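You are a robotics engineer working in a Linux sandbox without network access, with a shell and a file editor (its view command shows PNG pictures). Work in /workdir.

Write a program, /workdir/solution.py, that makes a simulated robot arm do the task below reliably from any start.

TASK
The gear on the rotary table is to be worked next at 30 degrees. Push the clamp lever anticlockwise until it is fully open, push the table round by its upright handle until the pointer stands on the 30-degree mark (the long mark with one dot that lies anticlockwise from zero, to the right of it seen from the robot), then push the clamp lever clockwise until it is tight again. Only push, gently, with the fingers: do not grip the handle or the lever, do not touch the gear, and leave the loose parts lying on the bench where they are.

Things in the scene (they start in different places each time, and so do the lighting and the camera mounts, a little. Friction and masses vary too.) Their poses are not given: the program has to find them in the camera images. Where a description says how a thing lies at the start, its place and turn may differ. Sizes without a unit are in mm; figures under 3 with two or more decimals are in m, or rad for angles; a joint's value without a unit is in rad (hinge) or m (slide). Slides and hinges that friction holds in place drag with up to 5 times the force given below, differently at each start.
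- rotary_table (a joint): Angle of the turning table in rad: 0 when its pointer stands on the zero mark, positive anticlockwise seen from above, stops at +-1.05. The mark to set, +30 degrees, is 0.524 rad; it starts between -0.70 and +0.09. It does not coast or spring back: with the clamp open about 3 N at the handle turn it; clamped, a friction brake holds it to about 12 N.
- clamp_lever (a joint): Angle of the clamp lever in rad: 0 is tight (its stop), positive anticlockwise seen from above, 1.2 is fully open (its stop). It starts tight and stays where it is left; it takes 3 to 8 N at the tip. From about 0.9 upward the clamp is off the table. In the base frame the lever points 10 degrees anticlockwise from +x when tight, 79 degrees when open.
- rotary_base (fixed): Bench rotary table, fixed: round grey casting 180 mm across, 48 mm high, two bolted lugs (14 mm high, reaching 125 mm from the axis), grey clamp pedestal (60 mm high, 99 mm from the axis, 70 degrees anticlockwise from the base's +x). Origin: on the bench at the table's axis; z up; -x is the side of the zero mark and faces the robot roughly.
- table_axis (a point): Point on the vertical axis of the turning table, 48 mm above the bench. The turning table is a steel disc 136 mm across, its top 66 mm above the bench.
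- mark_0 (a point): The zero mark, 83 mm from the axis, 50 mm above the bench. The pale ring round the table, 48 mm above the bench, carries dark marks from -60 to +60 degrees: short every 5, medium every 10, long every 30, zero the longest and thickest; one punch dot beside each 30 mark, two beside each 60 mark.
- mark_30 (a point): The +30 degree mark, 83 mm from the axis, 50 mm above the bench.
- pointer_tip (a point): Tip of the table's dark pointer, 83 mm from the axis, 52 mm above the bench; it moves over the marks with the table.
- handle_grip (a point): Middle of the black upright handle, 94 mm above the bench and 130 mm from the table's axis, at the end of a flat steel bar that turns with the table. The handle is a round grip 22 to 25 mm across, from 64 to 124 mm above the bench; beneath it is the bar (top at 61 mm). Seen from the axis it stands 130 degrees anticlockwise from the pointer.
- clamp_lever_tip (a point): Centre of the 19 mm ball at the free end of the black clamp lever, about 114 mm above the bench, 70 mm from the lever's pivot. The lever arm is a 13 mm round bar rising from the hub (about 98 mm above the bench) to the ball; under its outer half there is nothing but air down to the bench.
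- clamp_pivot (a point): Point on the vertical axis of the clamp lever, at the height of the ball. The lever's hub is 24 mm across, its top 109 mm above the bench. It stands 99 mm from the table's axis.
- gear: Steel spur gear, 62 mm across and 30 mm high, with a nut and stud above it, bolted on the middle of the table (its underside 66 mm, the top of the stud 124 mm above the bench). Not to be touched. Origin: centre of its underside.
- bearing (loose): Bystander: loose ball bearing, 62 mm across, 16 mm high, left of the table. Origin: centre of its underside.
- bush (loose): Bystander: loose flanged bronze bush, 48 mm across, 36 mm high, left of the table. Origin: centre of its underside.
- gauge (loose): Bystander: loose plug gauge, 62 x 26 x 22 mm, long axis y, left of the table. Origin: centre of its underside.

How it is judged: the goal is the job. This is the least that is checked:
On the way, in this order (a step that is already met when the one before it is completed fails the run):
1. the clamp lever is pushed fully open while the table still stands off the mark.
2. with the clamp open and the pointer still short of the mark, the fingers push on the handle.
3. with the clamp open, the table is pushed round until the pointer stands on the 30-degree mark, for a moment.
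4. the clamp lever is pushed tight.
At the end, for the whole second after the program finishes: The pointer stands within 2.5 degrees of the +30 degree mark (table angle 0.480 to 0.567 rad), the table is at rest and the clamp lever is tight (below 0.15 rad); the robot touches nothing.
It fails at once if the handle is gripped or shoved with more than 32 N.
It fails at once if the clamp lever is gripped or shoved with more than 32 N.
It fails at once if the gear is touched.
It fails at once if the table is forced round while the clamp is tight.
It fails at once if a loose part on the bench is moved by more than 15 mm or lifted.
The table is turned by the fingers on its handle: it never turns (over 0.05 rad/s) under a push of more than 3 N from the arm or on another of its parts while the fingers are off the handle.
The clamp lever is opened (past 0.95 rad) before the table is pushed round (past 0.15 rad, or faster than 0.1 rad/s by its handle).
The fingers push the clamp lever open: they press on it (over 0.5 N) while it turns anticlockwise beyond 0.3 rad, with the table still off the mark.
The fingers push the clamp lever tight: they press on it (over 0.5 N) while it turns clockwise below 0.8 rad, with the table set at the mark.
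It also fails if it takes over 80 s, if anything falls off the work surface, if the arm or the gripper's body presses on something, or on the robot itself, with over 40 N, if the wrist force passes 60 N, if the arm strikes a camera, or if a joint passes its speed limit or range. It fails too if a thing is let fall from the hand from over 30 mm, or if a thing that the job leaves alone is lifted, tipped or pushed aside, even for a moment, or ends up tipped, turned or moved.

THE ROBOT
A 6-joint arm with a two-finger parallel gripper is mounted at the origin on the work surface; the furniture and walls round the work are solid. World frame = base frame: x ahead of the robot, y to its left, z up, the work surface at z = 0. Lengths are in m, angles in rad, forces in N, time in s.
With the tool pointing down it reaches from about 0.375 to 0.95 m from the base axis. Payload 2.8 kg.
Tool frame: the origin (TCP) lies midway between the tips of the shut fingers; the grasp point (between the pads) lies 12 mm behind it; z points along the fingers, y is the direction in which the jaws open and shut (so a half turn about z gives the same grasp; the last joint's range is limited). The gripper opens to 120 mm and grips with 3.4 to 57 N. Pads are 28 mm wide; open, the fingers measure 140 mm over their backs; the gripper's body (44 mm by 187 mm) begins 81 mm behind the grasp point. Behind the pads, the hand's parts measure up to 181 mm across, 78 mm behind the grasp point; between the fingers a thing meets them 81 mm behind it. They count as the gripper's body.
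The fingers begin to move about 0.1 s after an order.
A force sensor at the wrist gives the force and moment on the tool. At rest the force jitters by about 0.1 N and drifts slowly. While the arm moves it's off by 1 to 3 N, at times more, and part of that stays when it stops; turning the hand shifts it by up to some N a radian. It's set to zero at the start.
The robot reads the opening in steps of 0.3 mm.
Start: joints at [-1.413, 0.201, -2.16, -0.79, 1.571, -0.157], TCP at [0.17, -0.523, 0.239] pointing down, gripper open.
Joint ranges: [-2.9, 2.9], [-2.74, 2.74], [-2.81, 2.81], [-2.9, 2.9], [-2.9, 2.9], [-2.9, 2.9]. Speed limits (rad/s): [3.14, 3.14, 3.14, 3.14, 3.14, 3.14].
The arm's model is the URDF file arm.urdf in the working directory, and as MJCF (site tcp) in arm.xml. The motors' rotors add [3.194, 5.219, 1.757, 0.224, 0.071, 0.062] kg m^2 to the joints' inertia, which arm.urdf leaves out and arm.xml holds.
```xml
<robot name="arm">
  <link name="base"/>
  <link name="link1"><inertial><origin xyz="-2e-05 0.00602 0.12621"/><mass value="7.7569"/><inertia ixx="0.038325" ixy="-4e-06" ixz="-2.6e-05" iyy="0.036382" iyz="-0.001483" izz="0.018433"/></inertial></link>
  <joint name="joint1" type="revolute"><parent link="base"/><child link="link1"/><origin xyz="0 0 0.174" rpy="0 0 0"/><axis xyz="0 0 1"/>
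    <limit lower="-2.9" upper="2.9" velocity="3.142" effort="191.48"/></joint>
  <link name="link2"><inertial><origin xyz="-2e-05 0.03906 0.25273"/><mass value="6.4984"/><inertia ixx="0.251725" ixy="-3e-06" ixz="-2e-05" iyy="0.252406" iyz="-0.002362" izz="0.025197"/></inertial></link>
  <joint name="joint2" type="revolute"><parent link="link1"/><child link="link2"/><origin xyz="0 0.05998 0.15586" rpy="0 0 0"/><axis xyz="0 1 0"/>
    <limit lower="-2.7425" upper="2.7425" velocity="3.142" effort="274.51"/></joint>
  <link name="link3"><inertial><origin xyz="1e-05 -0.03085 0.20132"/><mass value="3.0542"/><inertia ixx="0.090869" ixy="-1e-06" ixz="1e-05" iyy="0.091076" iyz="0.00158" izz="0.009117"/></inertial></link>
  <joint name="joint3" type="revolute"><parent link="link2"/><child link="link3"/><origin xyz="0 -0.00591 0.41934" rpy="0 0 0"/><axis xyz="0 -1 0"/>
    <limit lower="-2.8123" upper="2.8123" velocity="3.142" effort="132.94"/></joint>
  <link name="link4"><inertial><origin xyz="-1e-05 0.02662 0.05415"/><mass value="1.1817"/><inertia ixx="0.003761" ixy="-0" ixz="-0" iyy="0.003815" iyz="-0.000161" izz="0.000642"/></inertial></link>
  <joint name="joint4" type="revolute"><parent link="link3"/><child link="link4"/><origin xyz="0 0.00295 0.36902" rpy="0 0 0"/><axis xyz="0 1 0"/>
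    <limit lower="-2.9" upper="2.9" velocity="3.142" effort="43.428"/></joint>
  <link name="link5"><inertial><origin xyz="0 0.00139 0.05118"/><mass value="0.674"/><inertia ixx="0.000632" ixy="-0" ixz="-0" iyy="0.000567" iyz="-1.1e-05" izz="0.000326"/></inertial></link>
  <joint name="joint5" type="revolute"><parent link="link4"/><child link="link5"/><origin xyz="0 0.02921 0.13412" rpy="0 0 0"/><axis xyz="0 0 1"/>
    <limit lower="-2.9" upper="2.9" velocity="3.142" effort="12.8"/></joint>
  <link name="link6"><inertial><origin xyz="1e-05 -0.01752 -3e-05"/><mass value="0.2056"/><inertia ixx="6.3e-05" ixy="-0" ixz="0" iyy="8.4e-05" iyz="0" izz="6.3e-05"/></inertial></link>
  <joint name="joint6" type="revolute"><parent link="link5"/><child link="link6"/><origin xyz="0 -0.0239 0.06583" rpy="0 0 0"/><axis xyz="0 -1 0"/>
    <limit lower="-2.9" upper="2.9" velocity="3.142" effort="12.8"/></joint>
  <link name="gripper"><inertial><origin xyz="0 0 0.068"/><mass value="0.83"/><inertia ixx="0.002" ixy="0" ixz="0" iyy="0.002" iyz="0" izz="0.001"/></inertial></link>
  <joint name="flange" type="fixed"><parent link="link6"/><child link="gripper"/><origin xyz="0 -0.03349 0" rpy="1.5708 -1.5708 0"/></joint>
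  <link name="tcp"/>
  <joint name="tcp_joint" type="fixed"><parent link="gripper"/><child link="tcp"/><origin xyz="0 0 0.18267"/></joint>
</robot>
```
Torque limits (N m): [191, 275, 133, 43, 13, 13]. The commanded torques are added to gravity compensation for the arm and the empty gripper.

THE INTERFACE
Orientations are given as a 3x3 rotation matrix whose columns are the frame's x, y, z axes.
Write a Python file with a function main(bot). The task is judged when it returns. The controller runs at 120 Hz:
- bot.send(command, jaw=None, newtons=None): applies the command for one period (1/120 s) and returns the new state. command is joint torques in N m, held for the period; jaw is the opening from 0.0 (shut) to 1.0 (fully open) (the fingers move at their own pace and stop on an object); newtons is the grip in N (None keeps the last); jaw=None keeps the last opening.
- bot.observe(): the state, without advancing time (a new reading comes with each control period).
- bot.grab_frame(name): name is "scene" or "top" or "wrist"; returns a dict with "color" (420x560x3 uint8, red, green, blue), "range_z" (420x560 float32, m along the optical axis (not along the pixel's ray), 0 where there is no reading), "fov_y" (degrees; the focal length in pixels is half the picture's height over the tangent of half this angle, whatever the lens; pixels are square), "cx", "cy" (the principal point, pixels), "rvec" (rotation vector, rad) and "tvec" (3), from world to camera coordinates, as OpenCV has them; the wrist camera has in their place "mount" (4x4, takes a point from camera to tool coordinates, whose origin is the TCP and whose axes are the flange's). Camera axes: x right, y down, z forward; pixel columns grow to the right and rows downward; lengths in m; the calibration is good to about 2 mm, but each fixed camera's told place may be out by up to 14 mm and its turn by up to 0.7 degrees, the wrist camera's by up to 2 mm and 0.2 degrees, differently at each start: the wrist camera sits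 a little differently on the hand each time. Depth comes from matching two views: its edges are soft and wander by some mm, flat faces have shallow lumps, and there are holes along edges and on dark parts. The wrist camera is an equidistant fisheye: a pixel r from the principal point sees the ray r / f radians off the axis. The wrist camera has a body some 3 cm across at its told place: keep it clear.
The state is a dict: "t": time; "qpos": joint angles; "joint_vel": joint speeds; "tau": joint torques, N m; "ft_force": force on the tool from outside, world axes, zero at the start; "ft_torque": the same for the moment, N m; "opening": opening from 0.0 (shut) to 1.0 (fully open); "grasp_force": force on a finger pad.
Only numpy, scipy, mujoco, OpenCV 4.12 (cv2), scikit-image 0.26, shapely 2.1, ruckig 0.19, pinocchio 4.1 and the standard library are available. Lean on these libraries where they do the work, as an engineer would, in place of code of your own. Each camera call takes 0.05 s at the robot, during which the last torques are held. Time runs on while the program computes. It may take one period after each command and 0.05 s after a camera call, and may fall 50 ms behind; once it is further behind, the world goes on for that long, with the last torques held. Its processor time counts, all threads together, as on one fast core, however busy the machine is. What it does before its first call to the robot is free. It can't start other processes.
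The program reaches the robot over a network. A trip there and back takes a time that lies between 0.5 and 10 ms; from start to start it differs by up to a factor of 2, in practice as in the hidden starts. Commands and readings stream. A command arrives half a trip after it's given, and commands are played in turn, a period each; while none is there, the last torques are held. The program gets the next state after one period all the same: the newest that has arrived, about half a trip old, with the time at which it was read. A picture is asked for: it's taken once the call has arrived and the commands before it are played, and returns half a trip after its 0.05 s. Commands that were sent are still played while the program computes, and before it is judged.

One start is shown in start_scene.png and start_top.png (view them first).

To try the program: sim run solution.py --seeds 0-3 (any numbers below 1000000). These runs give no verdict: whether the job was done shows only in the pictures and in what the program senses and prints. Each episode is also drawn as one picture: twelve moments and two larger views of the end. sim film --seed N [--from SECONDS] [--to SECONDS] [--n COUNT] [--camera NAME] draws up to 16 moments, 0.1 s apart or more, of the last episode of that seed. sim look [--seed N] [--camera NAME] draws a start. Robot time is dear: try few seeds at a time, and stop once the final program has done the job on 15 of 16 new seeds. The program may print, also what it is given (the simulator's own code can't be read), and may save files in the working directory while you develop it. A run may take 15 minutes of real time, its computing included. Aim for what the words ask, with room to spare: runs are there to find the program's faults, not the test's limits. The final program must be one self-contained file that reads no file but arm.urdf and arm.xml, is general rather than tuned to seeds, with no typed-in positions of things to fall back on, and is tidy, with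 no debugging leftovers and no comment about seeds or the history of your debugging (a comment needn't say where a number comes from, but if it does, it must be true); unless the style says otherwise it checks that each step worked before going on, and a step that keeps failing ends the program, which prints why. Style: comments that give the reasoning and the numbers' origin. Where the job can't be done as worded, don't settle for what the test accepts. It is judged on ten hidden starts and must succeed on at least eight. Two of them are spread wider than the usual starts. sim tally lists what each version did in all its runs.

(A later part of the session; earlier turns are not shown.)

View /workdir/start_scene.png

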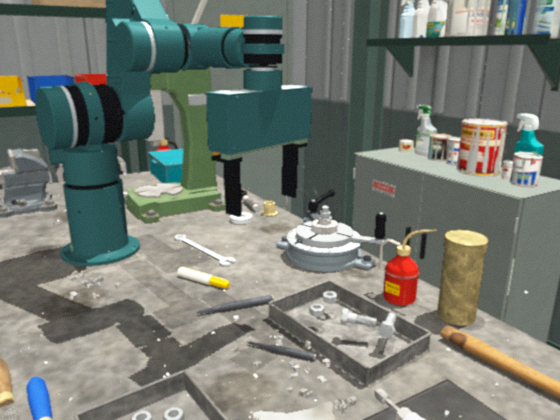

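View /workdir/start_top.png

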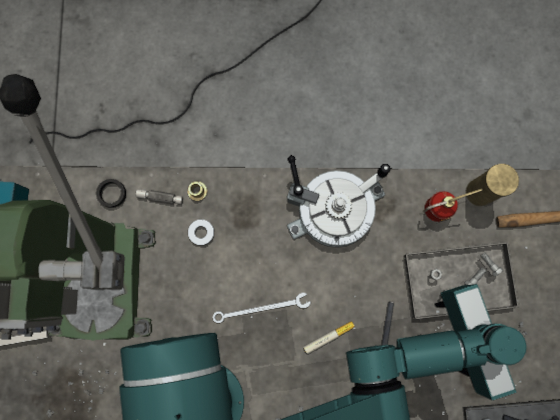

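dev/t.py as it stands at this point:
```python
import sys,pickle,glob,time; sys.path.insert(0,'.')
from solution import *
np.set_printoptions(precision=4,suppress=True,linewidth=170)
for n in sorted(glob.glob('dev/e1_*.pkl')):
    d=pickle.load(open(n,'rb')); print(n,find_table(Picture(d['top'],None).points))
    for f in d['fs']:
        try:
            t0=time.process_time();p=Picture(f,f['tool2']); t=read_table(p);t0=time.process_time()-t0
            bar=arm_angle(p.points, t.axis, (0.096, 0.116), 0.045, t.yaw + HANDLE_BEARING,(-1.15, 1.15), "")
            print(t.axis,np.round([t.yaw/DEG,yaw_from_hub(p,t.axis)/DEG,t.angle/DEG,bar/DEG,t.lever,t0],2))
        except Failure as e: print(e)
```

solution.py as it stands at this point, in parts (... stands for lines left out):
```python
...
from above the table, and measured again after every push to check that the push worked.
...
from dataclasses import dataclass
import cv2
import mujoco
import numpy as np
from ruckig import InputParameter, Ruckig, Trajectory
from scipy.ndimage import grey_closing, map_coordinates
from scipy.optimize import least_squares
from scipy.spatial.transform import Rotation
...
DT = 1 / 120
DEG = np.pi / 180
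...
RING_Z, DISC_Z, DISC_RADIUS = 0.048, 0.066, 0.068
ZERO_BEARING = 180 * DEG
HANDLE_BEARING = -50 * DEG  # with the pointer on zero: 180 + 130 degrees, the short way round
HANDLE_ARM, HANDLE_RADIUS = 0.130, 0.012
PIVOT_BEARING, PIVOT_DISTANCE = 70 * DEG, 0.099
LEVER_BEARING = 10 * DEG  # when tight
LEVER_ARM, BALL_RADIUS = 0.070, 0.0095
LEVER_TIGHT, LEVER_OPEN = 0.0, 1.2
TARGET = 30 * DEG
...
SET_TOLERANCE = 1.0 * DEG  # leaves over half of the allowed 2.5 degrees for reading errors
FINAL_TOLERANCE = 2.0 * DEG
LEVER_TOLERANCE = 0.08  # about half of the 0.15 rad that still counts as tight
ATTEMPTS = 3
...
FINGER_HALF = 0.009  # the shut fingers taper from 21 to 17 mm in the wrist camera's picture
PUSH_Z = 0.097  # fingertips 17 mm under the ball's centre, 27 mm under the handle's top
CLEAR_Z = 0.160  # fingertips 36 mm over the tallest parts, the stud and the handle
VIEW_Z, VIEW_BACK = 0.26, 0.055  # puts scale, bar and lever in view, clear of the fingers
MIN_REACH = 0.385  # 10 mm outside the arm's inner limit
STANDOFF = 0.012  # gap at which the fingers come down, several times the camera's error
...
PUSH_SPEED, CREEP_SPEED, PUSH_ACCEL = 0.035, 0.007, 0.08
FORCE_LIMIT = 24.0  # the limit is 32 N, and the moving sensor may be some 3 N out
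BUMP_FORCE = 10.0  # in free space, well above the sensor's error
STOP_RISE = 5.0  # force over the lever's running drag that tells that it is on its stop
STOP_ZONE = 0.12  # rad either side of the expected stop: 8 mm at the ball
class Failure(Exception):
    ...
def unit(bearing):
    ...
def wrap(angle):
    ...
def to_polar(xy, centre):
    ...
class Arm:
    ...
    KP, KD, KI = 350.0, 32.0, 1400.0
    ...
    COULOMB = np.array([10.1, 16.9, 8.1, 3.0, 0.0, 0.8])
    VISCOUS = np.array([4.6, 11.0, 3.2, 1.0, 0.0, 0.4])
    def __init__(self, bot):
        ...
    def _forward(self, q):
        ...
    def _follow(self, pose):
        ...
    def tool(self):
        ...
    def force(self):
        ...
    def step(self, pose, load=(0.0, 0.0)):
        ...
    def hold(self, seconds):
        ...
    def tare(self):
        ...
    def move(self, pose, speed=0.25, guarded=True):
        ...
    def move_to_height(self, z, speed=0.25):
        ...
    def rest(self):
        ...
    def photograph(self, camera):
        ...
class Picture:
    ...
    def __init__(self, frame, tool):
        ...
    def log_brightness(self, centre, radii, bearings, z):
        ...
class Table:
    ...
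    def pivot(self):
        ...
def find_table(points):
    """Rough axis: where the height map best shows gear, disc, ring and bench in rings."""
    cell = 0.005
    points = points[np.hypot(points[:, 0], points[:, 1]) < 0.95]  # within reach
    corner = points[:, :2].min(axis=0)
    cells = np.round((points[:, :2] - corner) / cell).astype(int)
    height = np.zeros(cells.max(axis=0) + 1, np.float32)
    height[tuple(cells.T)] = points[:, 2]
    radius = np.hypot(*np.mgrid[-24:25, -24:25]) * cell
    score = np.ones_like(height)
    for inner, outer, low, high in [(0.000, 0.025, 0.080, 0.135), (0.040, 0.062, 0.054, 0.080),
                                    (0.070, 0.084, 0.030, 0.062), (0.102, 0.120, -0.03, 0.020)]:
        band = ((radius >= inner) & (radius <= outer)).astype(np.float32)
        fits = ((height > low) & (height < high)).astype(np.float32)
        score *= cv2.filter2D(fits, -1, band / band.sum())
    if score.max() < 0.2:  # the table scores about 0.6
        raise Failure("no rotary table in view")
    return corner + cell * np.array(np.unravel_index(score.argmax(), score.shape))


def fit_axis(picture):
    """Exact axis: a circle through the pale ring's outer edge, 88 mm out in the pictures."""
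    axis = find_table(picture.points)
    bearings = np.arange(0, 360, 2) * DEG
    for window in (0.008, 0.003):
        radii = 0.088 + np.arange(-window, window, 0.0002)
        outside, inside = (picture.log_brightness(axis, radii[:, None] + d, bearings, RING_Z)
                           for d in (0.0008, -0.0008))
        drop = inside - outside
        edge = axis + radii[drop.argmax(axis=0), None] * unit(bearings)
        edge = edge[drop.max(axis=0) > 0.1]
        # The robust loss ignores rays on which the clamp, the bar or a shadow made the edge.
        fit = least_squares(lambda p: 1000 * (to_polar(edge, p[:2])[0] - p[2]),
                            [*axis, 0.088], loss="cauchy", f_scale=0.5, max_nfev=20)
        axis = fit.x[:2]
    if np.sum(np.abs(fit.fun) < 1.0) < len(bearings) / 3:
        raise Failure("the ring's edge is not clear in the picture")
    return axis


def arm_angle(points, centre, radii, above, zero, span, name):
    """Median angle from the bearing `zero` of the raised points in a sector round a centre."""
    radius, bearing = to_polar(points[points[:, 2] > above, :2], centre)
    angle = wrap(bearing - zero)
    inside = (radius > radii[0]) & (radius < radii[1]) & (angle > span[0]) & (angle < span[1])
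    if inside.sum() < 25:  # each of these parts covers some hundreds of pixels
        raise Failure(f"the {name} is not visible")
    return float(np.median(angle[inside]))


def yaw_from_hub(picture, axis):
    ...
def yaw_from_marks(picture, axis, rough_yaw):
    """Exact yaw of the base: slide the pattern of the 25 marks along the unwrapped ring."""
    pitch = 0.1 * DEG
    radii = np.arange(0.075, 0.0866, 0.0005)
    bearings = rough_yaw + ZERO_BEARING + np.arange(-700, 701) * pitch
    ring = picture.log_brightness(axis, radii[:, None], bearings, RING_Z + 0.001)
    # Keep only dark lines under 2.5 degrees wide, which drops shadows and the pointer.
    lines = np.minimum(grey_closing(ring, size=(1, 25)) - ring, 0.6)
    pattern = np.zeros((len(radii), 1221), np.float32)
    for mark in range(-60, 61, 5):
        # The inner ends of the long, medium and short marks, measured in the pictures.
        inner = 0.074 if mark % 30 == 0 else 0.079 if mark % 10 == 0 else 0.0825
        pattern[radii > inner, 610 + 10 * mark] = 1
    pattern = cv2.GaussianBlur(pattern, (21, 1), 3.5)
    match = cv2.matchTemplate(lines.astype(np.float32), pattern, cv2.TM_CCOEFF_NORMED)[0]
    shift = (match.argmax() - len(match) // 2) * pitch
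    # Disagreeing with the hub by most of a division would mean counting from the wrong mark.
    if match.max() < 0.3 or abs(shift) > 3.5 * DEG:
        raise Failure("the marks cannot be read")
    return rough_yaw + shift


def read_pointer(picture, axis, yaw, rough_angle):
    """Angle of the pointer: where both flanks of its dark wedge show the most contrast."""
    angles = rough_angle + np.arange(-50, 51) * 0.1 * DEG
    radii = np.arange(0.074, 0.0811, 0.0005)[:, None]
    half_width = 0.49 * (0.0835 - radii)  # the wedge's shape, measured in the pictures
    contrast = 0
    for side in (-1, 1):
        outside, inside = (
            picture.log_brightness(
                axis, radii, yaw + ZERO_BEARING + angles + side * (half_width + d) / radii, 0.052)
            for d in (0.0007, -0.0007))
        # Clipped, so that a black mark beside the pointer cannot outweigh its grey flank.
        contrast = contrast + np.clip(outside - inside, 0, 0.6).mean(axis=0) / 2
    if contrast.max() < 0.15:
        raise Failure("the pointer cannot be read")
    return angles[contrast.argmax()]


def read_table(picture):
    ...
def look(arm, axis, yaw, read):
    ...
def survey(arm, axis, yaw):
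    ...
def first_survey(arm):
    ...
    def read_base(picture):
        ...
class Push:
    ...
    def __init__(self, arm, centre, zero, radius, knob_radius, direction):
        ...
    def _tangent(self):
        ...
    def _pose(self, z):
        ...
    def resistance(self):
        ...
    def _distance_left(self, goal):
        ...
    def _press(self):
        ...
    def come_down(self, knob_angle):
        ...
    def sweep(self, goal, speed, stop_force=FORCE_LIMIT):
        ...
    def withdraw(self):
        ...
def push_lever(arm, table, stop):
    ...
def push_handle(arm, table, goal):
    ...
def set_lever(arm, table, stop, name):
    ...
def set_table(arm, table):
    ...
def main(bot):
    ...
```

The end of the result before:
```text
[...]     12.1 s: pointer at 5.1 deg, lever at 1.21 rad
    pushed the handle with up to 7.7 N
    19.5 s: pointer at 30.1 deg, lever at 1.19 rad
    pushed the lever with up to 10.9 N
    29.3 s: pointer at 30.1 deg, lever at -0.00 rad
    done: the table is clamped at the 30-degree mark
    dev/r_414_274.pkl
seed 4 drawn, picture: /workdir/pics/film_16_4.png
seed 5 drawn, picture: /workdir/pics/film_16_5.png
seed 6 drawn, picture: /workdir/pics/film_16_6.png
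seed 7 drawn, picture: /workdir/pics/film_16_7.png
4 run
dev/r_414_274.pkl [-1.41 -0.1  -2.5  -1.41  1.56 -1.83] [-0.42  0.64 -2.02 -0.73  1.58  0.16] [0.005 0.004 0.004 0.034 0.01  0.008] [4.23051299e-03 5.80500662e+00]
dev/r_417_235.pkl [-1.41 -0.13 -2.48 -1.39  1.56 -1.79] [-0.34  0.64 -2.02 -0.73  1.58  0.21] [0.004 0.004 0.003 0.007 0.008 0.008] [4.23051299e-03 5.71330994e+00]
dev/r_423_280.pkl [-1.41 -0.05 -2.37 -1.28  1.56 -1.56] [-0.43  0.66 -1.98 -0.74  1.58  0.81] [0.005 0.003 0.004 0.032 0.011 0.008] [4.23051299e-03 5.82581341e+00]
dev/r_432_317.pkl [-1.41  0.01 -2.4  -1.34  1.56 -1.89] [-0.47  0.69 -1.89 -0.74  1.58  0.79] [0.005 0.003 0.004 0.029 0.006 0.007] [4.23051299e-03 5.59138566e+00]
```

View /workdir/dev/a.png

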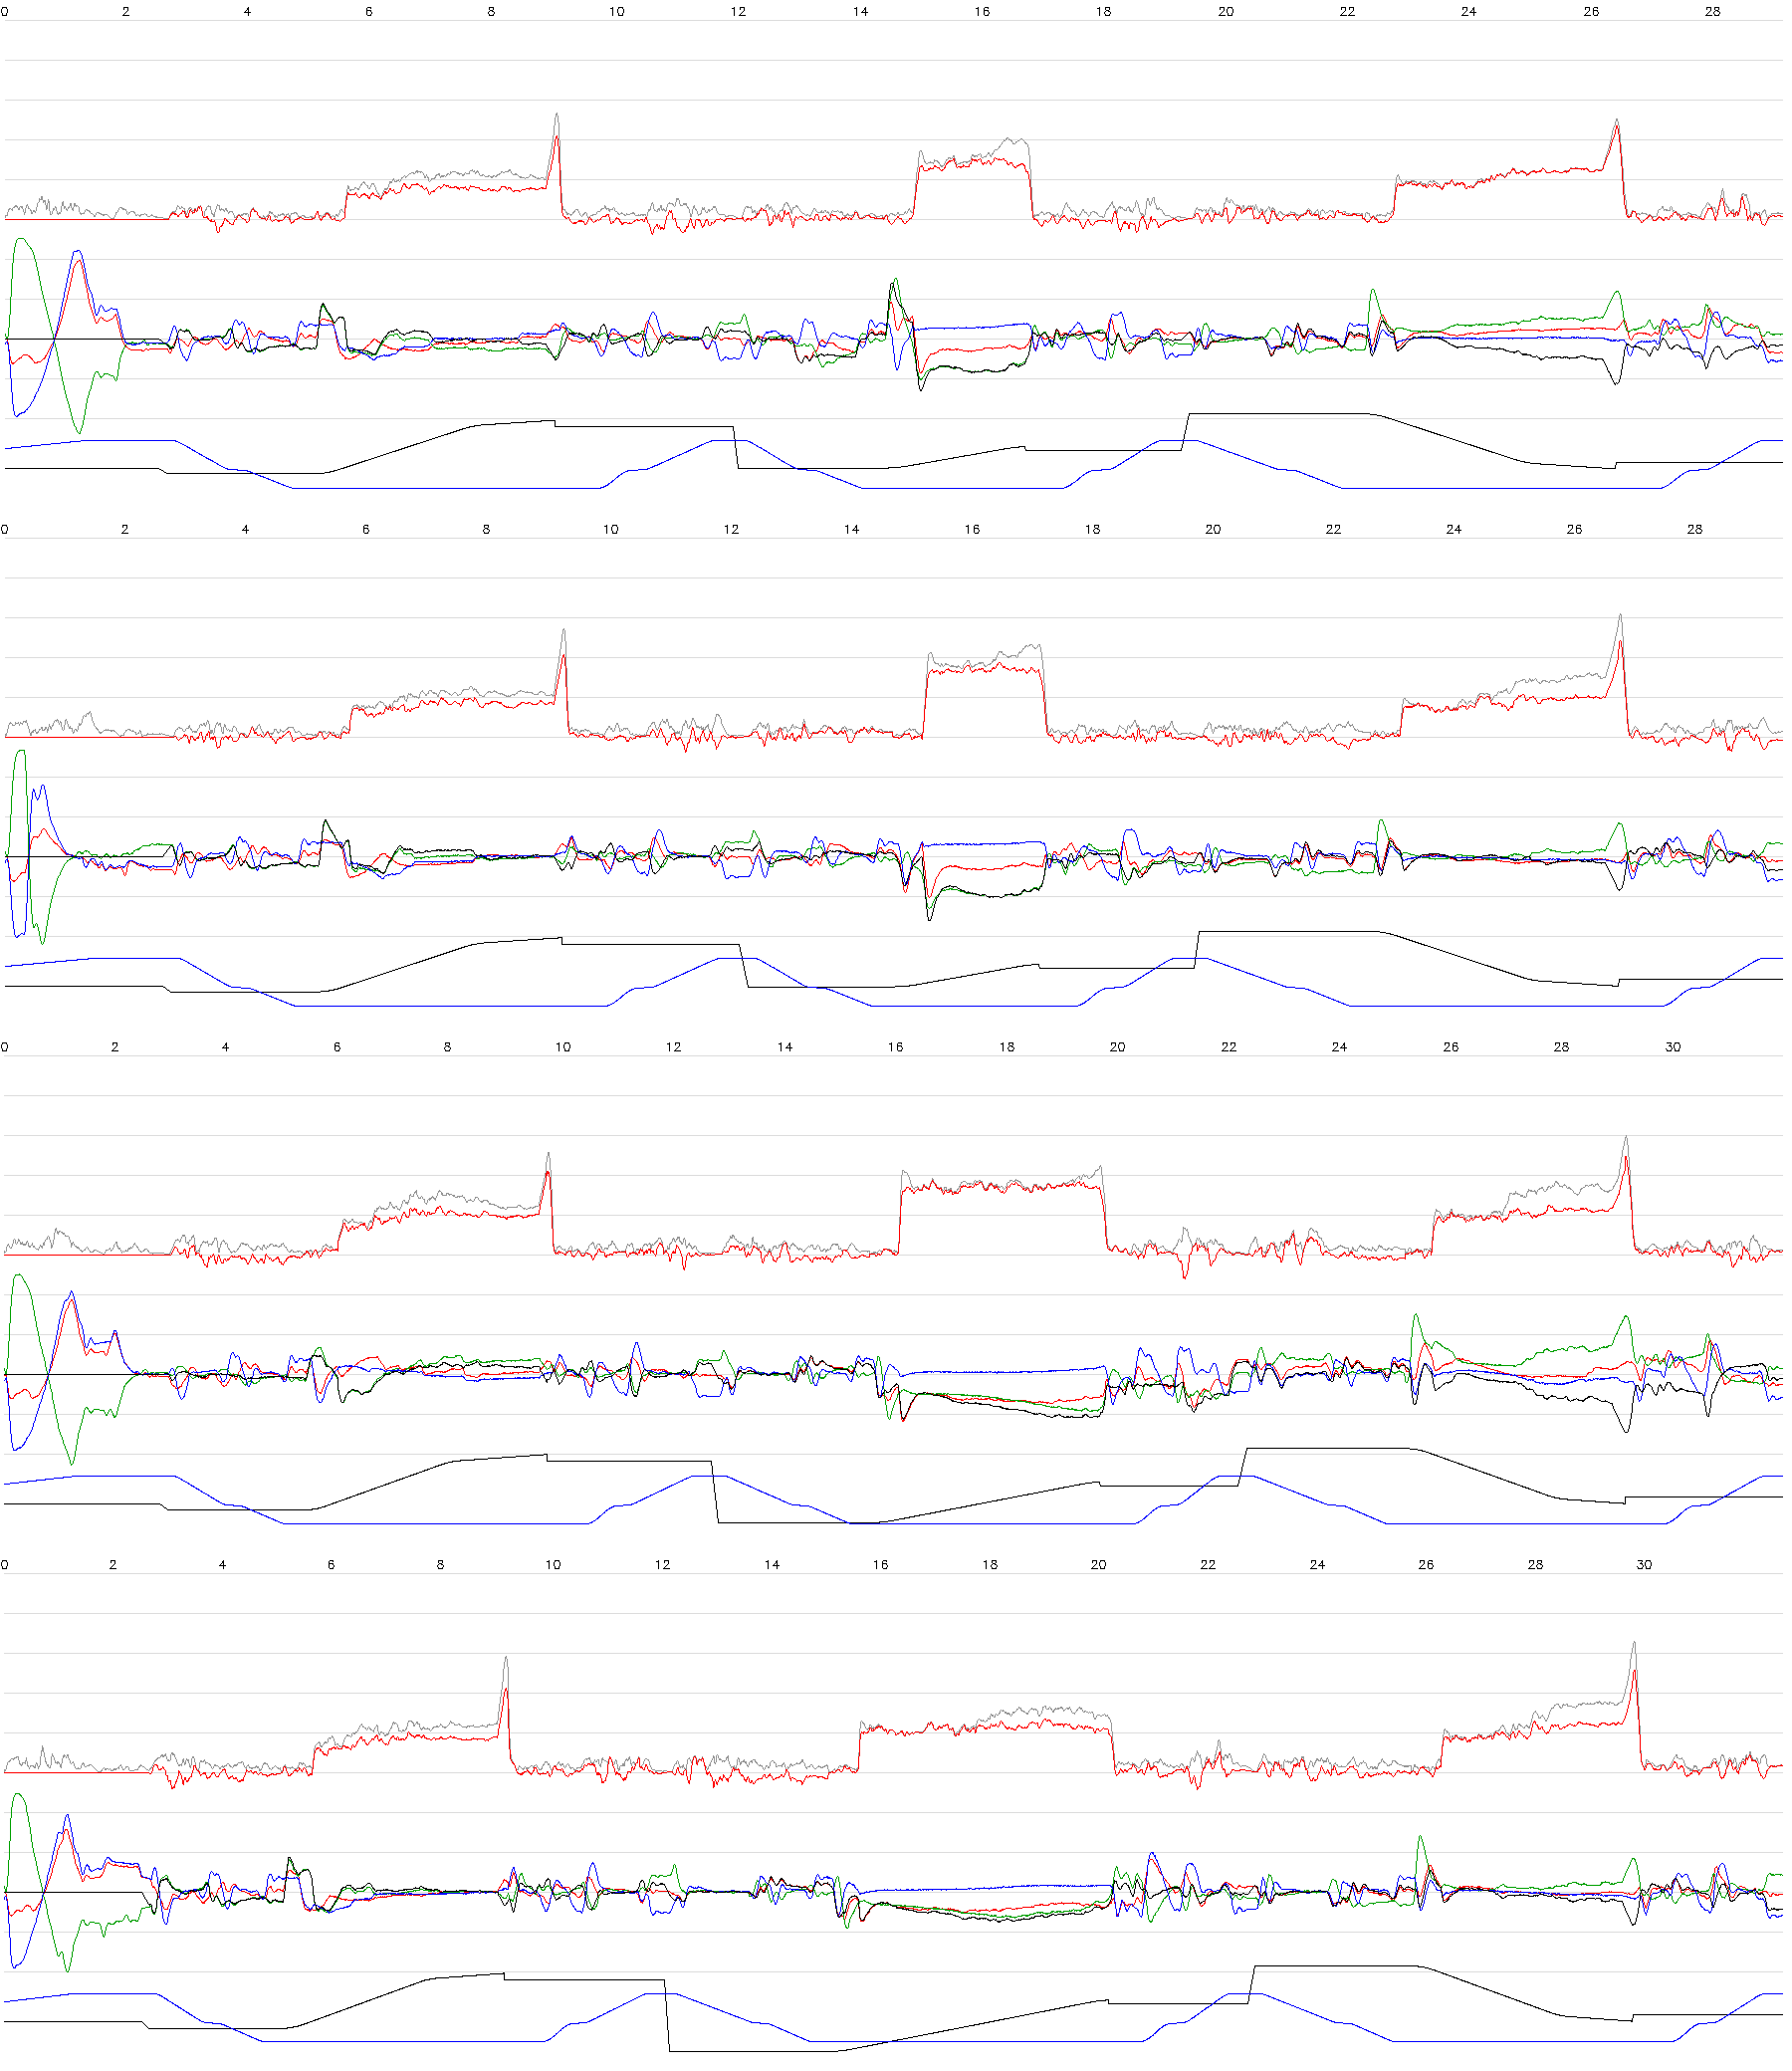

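```bash
cd /workdir; cat > dev/t.py <<'E'
import sys,pickle,glob,re
src=open('solution.py').read()
src=src.replace("    if score.max() <","    S.append(score.max())\n    if score.max() <").replace("    if np.sum(np.abs(fit.fun)","    S.append(np.mean(np.abs(fit.fun)<1)*len(fit.fun)/180)\n    if np.sum(np.abs(fit.fun)").replace("    if match.max() <","    S.extend([match.max(),shift/DEG])\n    if match.max() <").replace("    if contrast.max() <","    S.extend([contrast.max(),(angles[contrast.argmax()]-rough_angle)/DEG])\n    if contrast.max() <").replace("    if inside.sum() <","    S.append(inside.sum())\n    if inside.sum() <")
S=[];exec(src)
np.set_printoptions(precision=2,suppress=True,linewidth=170)
rows=[];print('score rim hubN match shift barN leverN contrast ptr-bar')
for n in sorted(glob.glob('dev/r_*.pkl')):
    d=pickle.load(open(n,'rb'))
    for f in d['pics'][2:]:
        S.clear();p=Picture(*f);t=read_table(p);print(np.array(S),t.axis*1000,round(t.yaw/DEG,1))
    g=p.log_brightness(t.axis,np.arange(.092,.068,-.0002)[:,None],t.yaw+np.pi+np.arange(-70,70,.15)*DEG,.05)
    g=cv2.cvtColor(np.exp(g).clip(0,255).astype('u1'),cv2.COLOR_GRAY2BGR); g[::4,int((t.angle/DEG+70)/.15)]=(0,0,255)
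    rows.append(np.hstack([p.colour[...,::-1],cv2.resize(g,(1200,420))]))
cv2.imwrite('dev/a.png',np.vstack(rows[:4]))
E
python dev/t.py; sim film --seed 2 --from 4 --to 29 --n 12 --camera top;  sim film --seed 6 --from 13.5 --to 21 --n 8 --camera top
```

View /workdir/dev/a.png

View /workdir/pics/film_16_6.png

```text
score rim hubN match shift barN leverN contrast ptr-bar
[  0.81   0.81 285.     0.82   0.3  233.   408.     0.46   0.  ] [ 406.54 -274.81] -8.4
[  0.8    0.8  262.     0.81  -0.2  252.   383.     0.45   0.  ] [ 406.52 -274.81] -8.4
[  0.78   0.8  298.     0.79  -0.4  245.   372.     0.41  -0.4 ] [ 406.54 -274.82] -8.4
[  0.82   0.85 315.     0.8    0.2  260.   404.     0.48  -0.4 ] [ 406.58 -274.84] -8.4
[  0.81   0.84 304.     0.82   0.1  246.   371.     0.32   0.1 ] [ 427.72 -242.39] -6.2
[  0.76   0.85 280.     0.83   0.2  252.   425.     0.33   0.  ] [ 427.7  -242.41] -6.2
[  0.8    0.83 306.     0.83   0.7  241.   376.     0.4   -0.5 ] [ 427.66 -242.42] -6.2
[  0.8    0.85 335.     0.83   0.4  239.   410.     0.42  -0.5 ] [ 427.7  -242.35] -6.2
[  0.78   0.84 302.     0.8    0.   221.   409.     0.37  -0.7 ] [ 426.7  -283.01] -24.4
[  0.78   0.86 305.     0.82   0.   215.   400.     0.37  -0.4 ] [ 426.69 -282.97] -24.5
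[  0.78   0.85 311.     0.8    0.1  268.   392.     0.42  -0.4 ] [ 426.68 -282.94] -24.4
[  0.82   0.84 320.     0.82   0.5  255.   394.     0.4   -0.3 ] [ 426.79 -282.95] -24.4
[  0.8    0.87 309.     0.84   0.7  230.   430.     0.41  -0.3 ] [ 430.27 -313.03] -8.9
[  0.75   0.83 305.     0.83   0.5  243.   403.     0.39  -0.7 ] [ 430.18 -313.  ] -9.0
[  0.8    0.84 263.     0.81   0.2  245.   406.     0.39  -0.4 ] [ 430.23 -313.03] -8.9
[  0.81   0.86 320.     0.83   0.7  251.   428.     0.41  -0.3 ] [ 430.16 -312.91] -8.9
picture: /workdir/pics/part_0_2.png
picture: /workdir/pics/part_1_6.png
```

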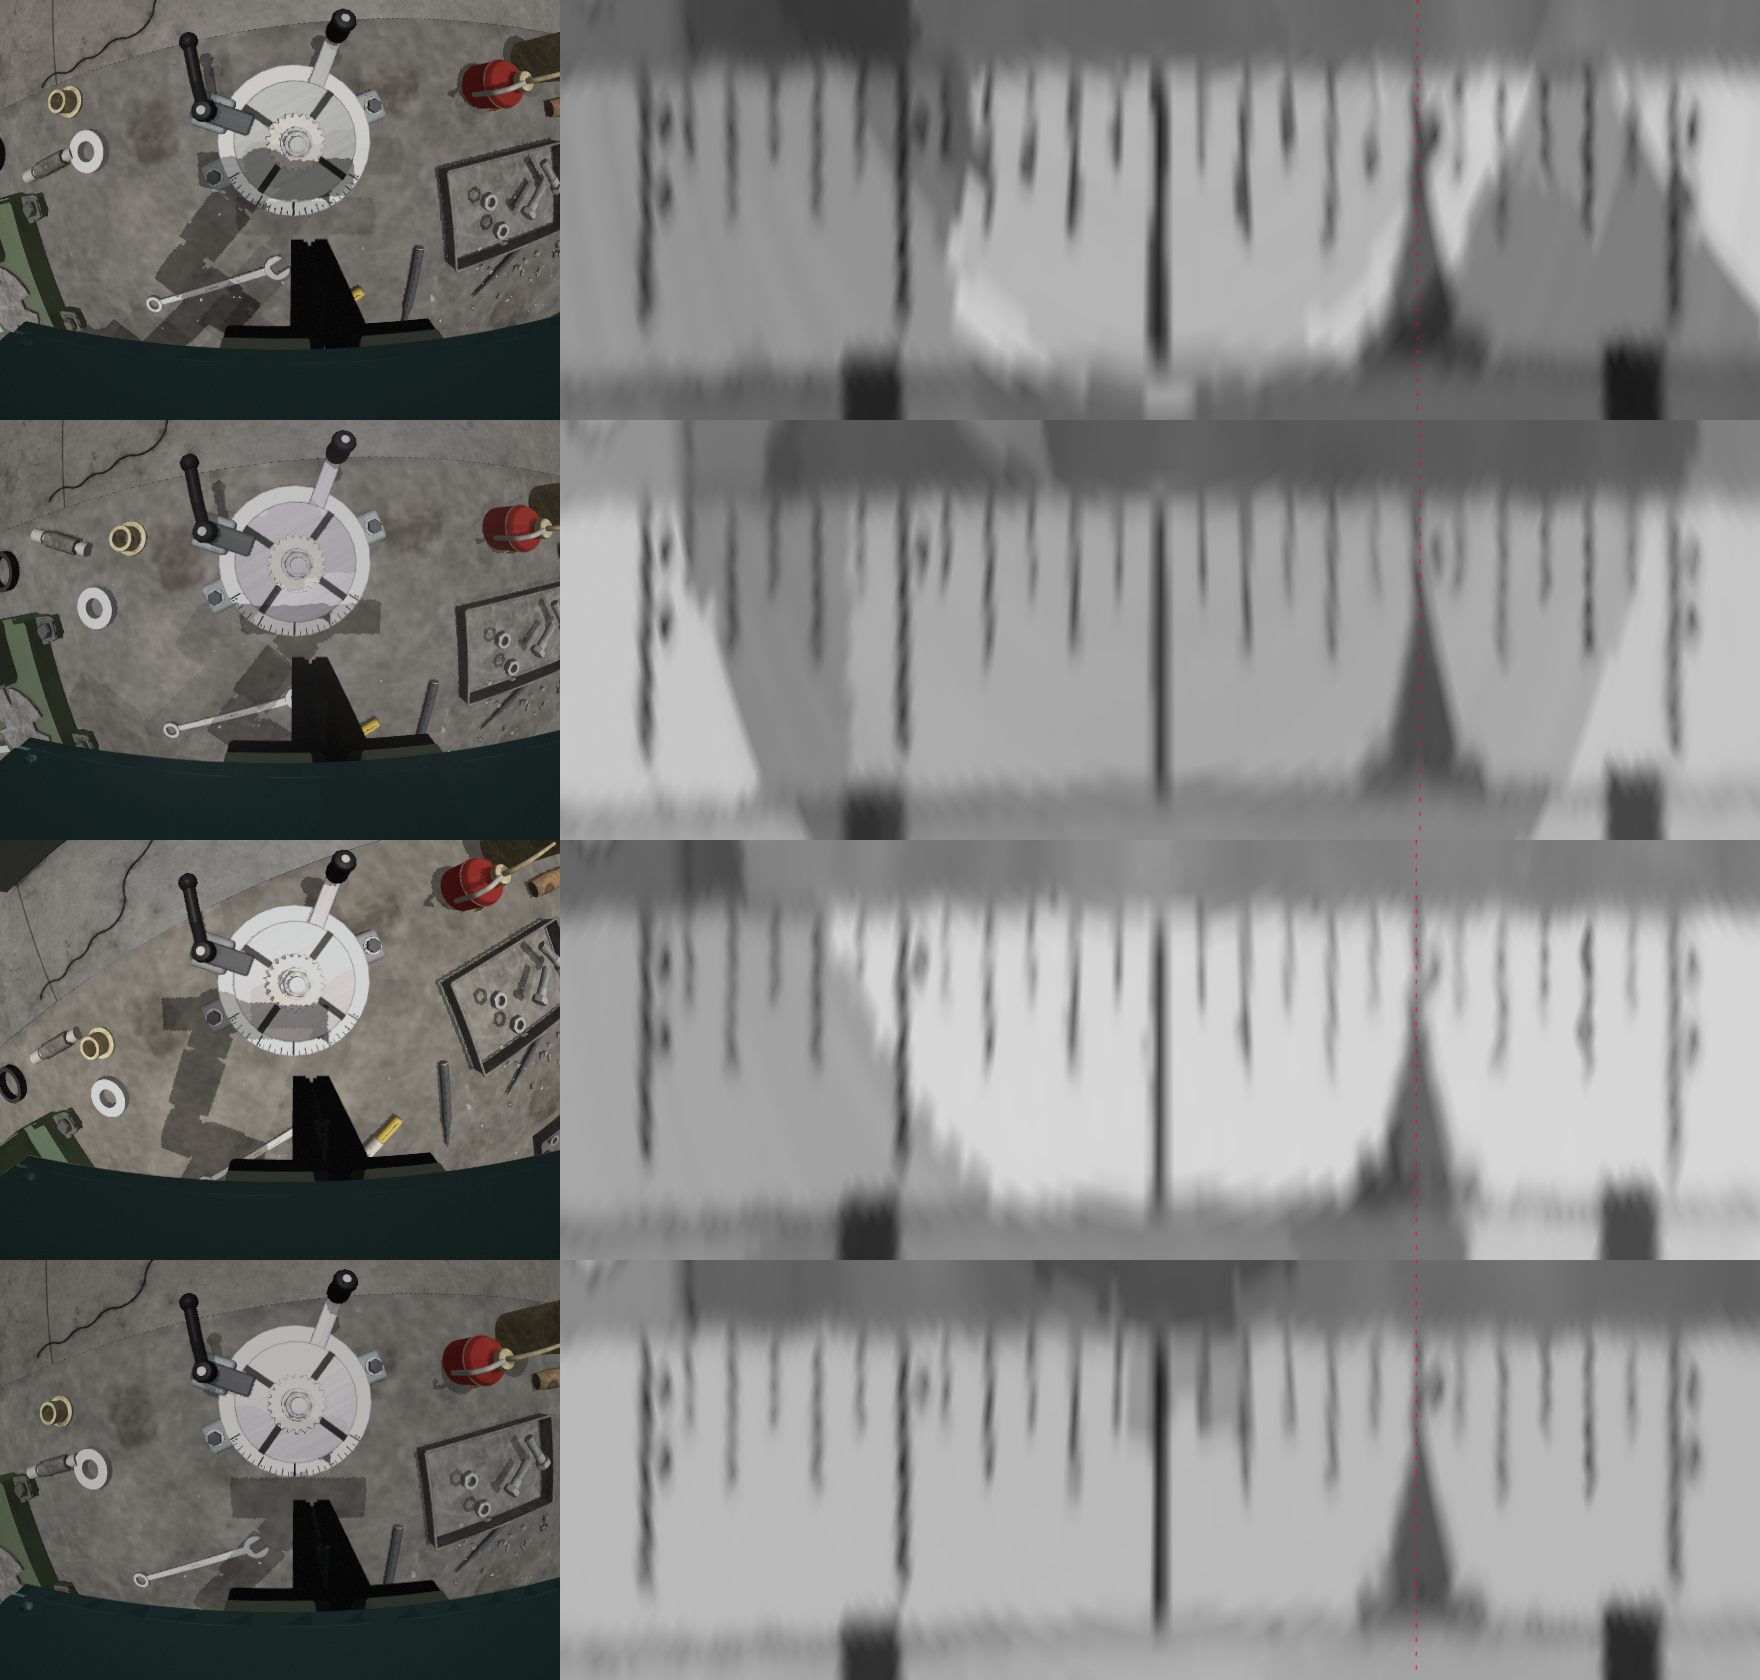

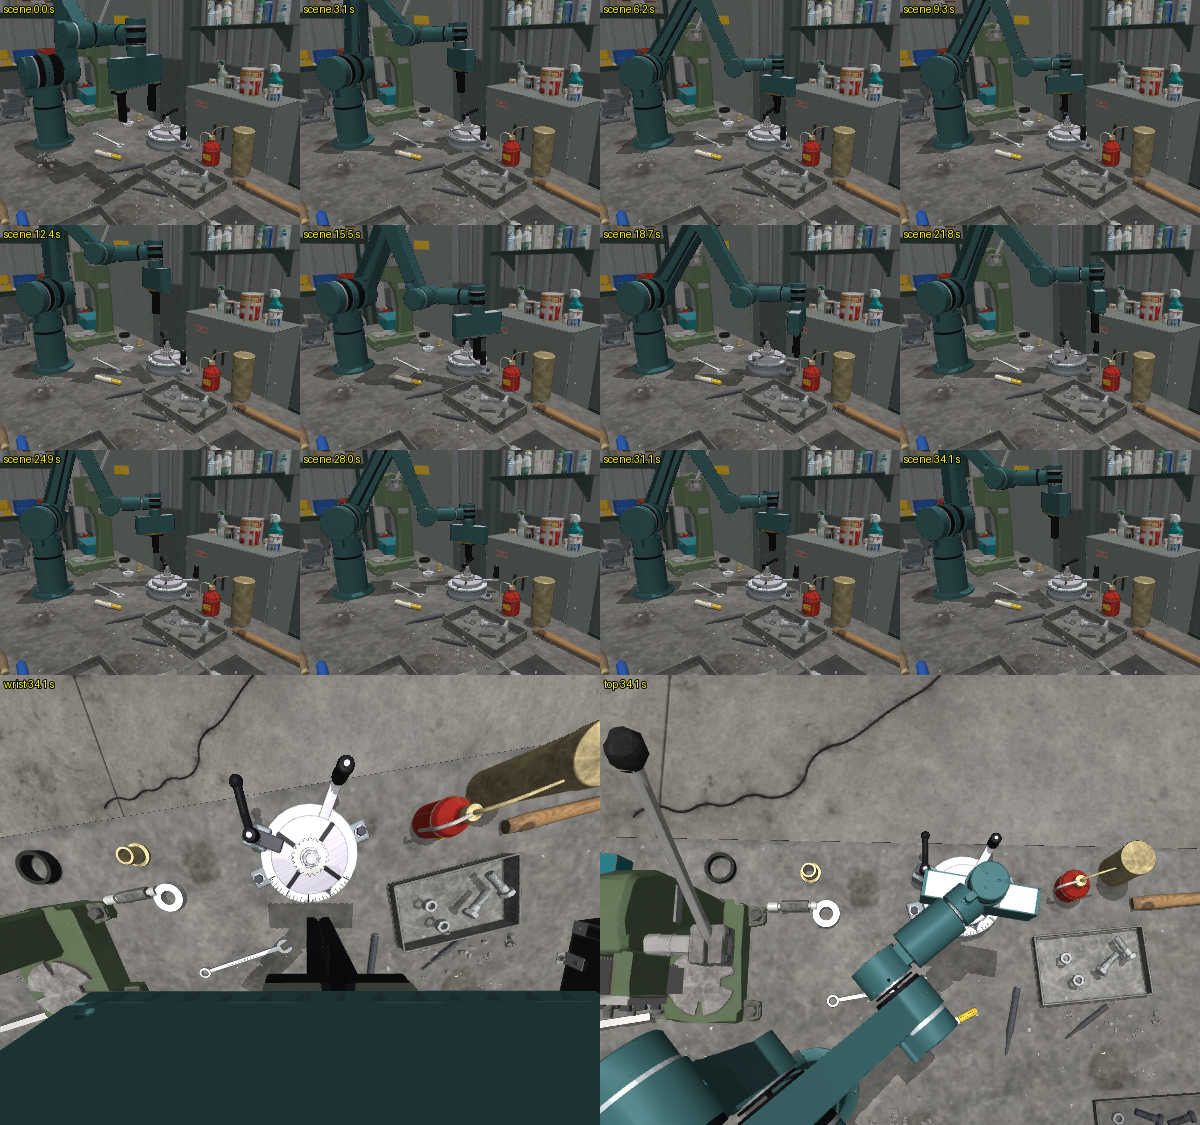

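View /workdir/pics/part_0_2.png

View /workdir/pics/part_1_6.png

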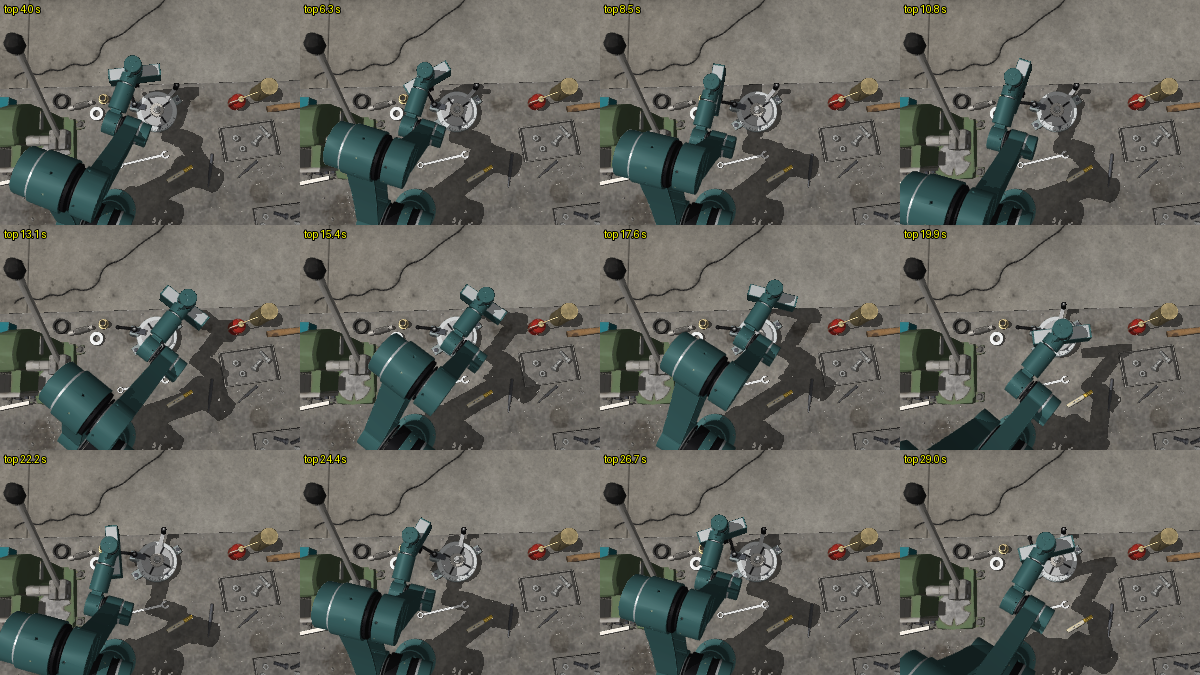

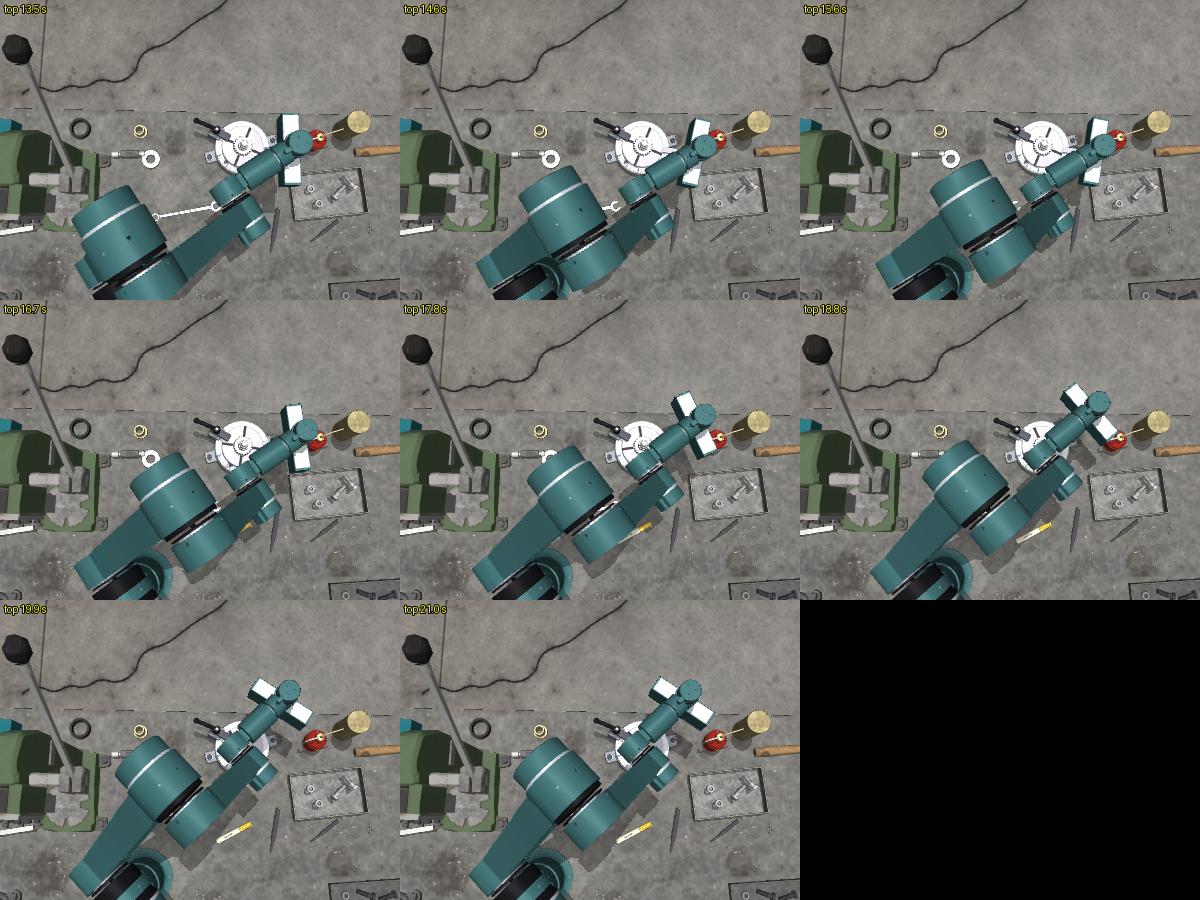

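```bash
cd /workdir; cat > dev/c.py <<'E'
import sys,pickle; sys.path.insert(0,'.')
from solution import *
d=pickle.load(open('dev/d0.pkl','rb'));f=d['top']
R=cv2.Rodrigues(f['rvec'])[0];F=210/np.tan(np.radians(f['fov_y']/2));v,u=np.mgrid[:420,:560];z=f['range_z']
P=((np.stack([(u-f['cx'])/F*z,(v-f['cy'])/F*z,z],-1)-f['tvec'])@R)
press=P[(z>0)&(P[...,1]>0)&(P[...,0]>.17)&(P[...,2]>.15)]
print('press',press.min(0),press.max(0))
el=P[335:,110:250][z[335:,110:250]>0]; el=el[el[:,2]>.6]
class B:
    def observe(s): return d['s']
a=Arm(B()); a._forward(d['s']['qpos']); b=a.data.body('link2'); loc=(el-b.xpos)@b.xmat.reshape(3,3); print('elbow in link2',np.percentile(loc,[1,99],axis=0))
for y in(-.19,-.15,-.12):
  for yaw in (0,.45):
    c=np.array([.44,y]);pv=c+.099*unit(yaw+70*DEG);ang=yaw+10*DEG+1.37
    pose=np.r_[pv+.07*unit(ang)+.0185*unit(ang+1.57),.097,ang]
    for s in np.linspace(0,1,60): a.q_ref=a._follow(a.target*(1-s)+pose*s)
    a.target=pose;a._forward(a.q_ref); b=a.data.body('link2'); l=(press-b.xpos)@b.xmat.reshape(3,3)
    ymax=np.percentile(loc[:,1],99)
    dd=np.hypot(np.maximum(np.hypot(l[:,0],l[:,2]-np.clip(l[:,2],0,.419))-.065,0),np.maximum(l[:,1]-ymax,0))
    print(y,yaw,a.q_ref.round(2),'gap',np.sort(dd)[5].round(3))
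can=P[(z>0)&(P[...,1]<-.47)&(P[...,0]>.41)&(P[...,0]<.55)&(P[...,2]>.03)]
for y0 in np.arange(-.47,-.66,-.02):
    m=(can[:,1]<y0)&(can[:,1]>y0-.02)
    if m.any(): print(round(y0,2),can[m,2].max().round(3))
E
python dev/c.py
```

```text
press [0.17004927 0.00040666 0.15003306] [0.73503333 0.40102416 0.8315764 ]
elbow in link2 [[-0.05461398  0.04707697  0.4213969 ]
 [ 0.04641259  0.12799008  0.48484471]]
-0.19 0 [-0.25  0.48 -2.51 -1.42  1.57 -1.79] gap 0.0
-0.19 0.45 [-0.32  0.46 -2.71 -1.6   1.57 -2.31] gap 0.0
-0.15 0 [-0.16  0.48 -2.51 -1.42  1.57 -1.7 ] gap 0.0
-0.15 0.45 [-0.21  0.46 -2.71 -1.6   1.57 -2.21] gap 0.0
-0.12 0 [-0.09  0.48 -2.51 -1.42  1.57 -1.64] gap 0.0
-0.12 0.45 [-0.14  0.46 -2.71 -1.6   1.57 -2.13] gap 0.0
-0.51 0.109
-0.53 0.116
-0.55 0.122
-0.57 0.106
-0.59 0.06
-0.61 0.167
-0.63 0.168
-0.65 0.169
```

```bash
cd /workdir; sed -i 's/^press=P\[(z>0)&/press=P[(z>0)\&(v<328)\&(u<170)\&/; s/gap.,np.sort(dd)\[5\].round(3))/gap'"'"',np.sort(dd)[[0,5,30]].round(3),press[np.argsort(dd)[5]].round(3))/' dev/c.py; python dev/c.py | head -10
```

```text
press [0.19401563 0.07623861 0.15003306] [0.73503333 0.40102416 0.8315764 ]
elbow in link2 [[-0.05461398  0.04707697  0.4213969 ]
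 [ 0.04641259  0.12799008  0.48484471]]
-0.19 0 [-0.25  0.48 -2.51 -1.42  1.57 -1.79] gap [0.057 0.059 0.06 ] [0.27  0.126 0.505]
-0.19 0.45 [-0.32  0.46 -2.71 -1.6   1.57 -2.31] gap [0.053 0.053 0.055] [0.269 0.126 0.507]
-0.15 0 [-0.16  0.48 -2.51 -1.42  1.57 -1.7 ] gap [0.05  0.051 0.052] [0.209 0.208 0.51 ]
-0.15 0.45 [-0.21  0.46 -2.71 -1.6   1.57 -2.21] gap [0.059 0.06  0.061] [0.209 0.208 0.503]
-0.12 0 [-0.09  0.48 -2.51 -1.42  1.57 -1.64] gap [0.042 0.042 0.044] [0.204 0.21  0.515]
-0.12 0.45 [-0.14  0.46 -2.71 -1.6   1.57 -2.13] gap [0.048 0.049 0.05 ] [0.207 0.209 0.518]
-0.51 0.109
```

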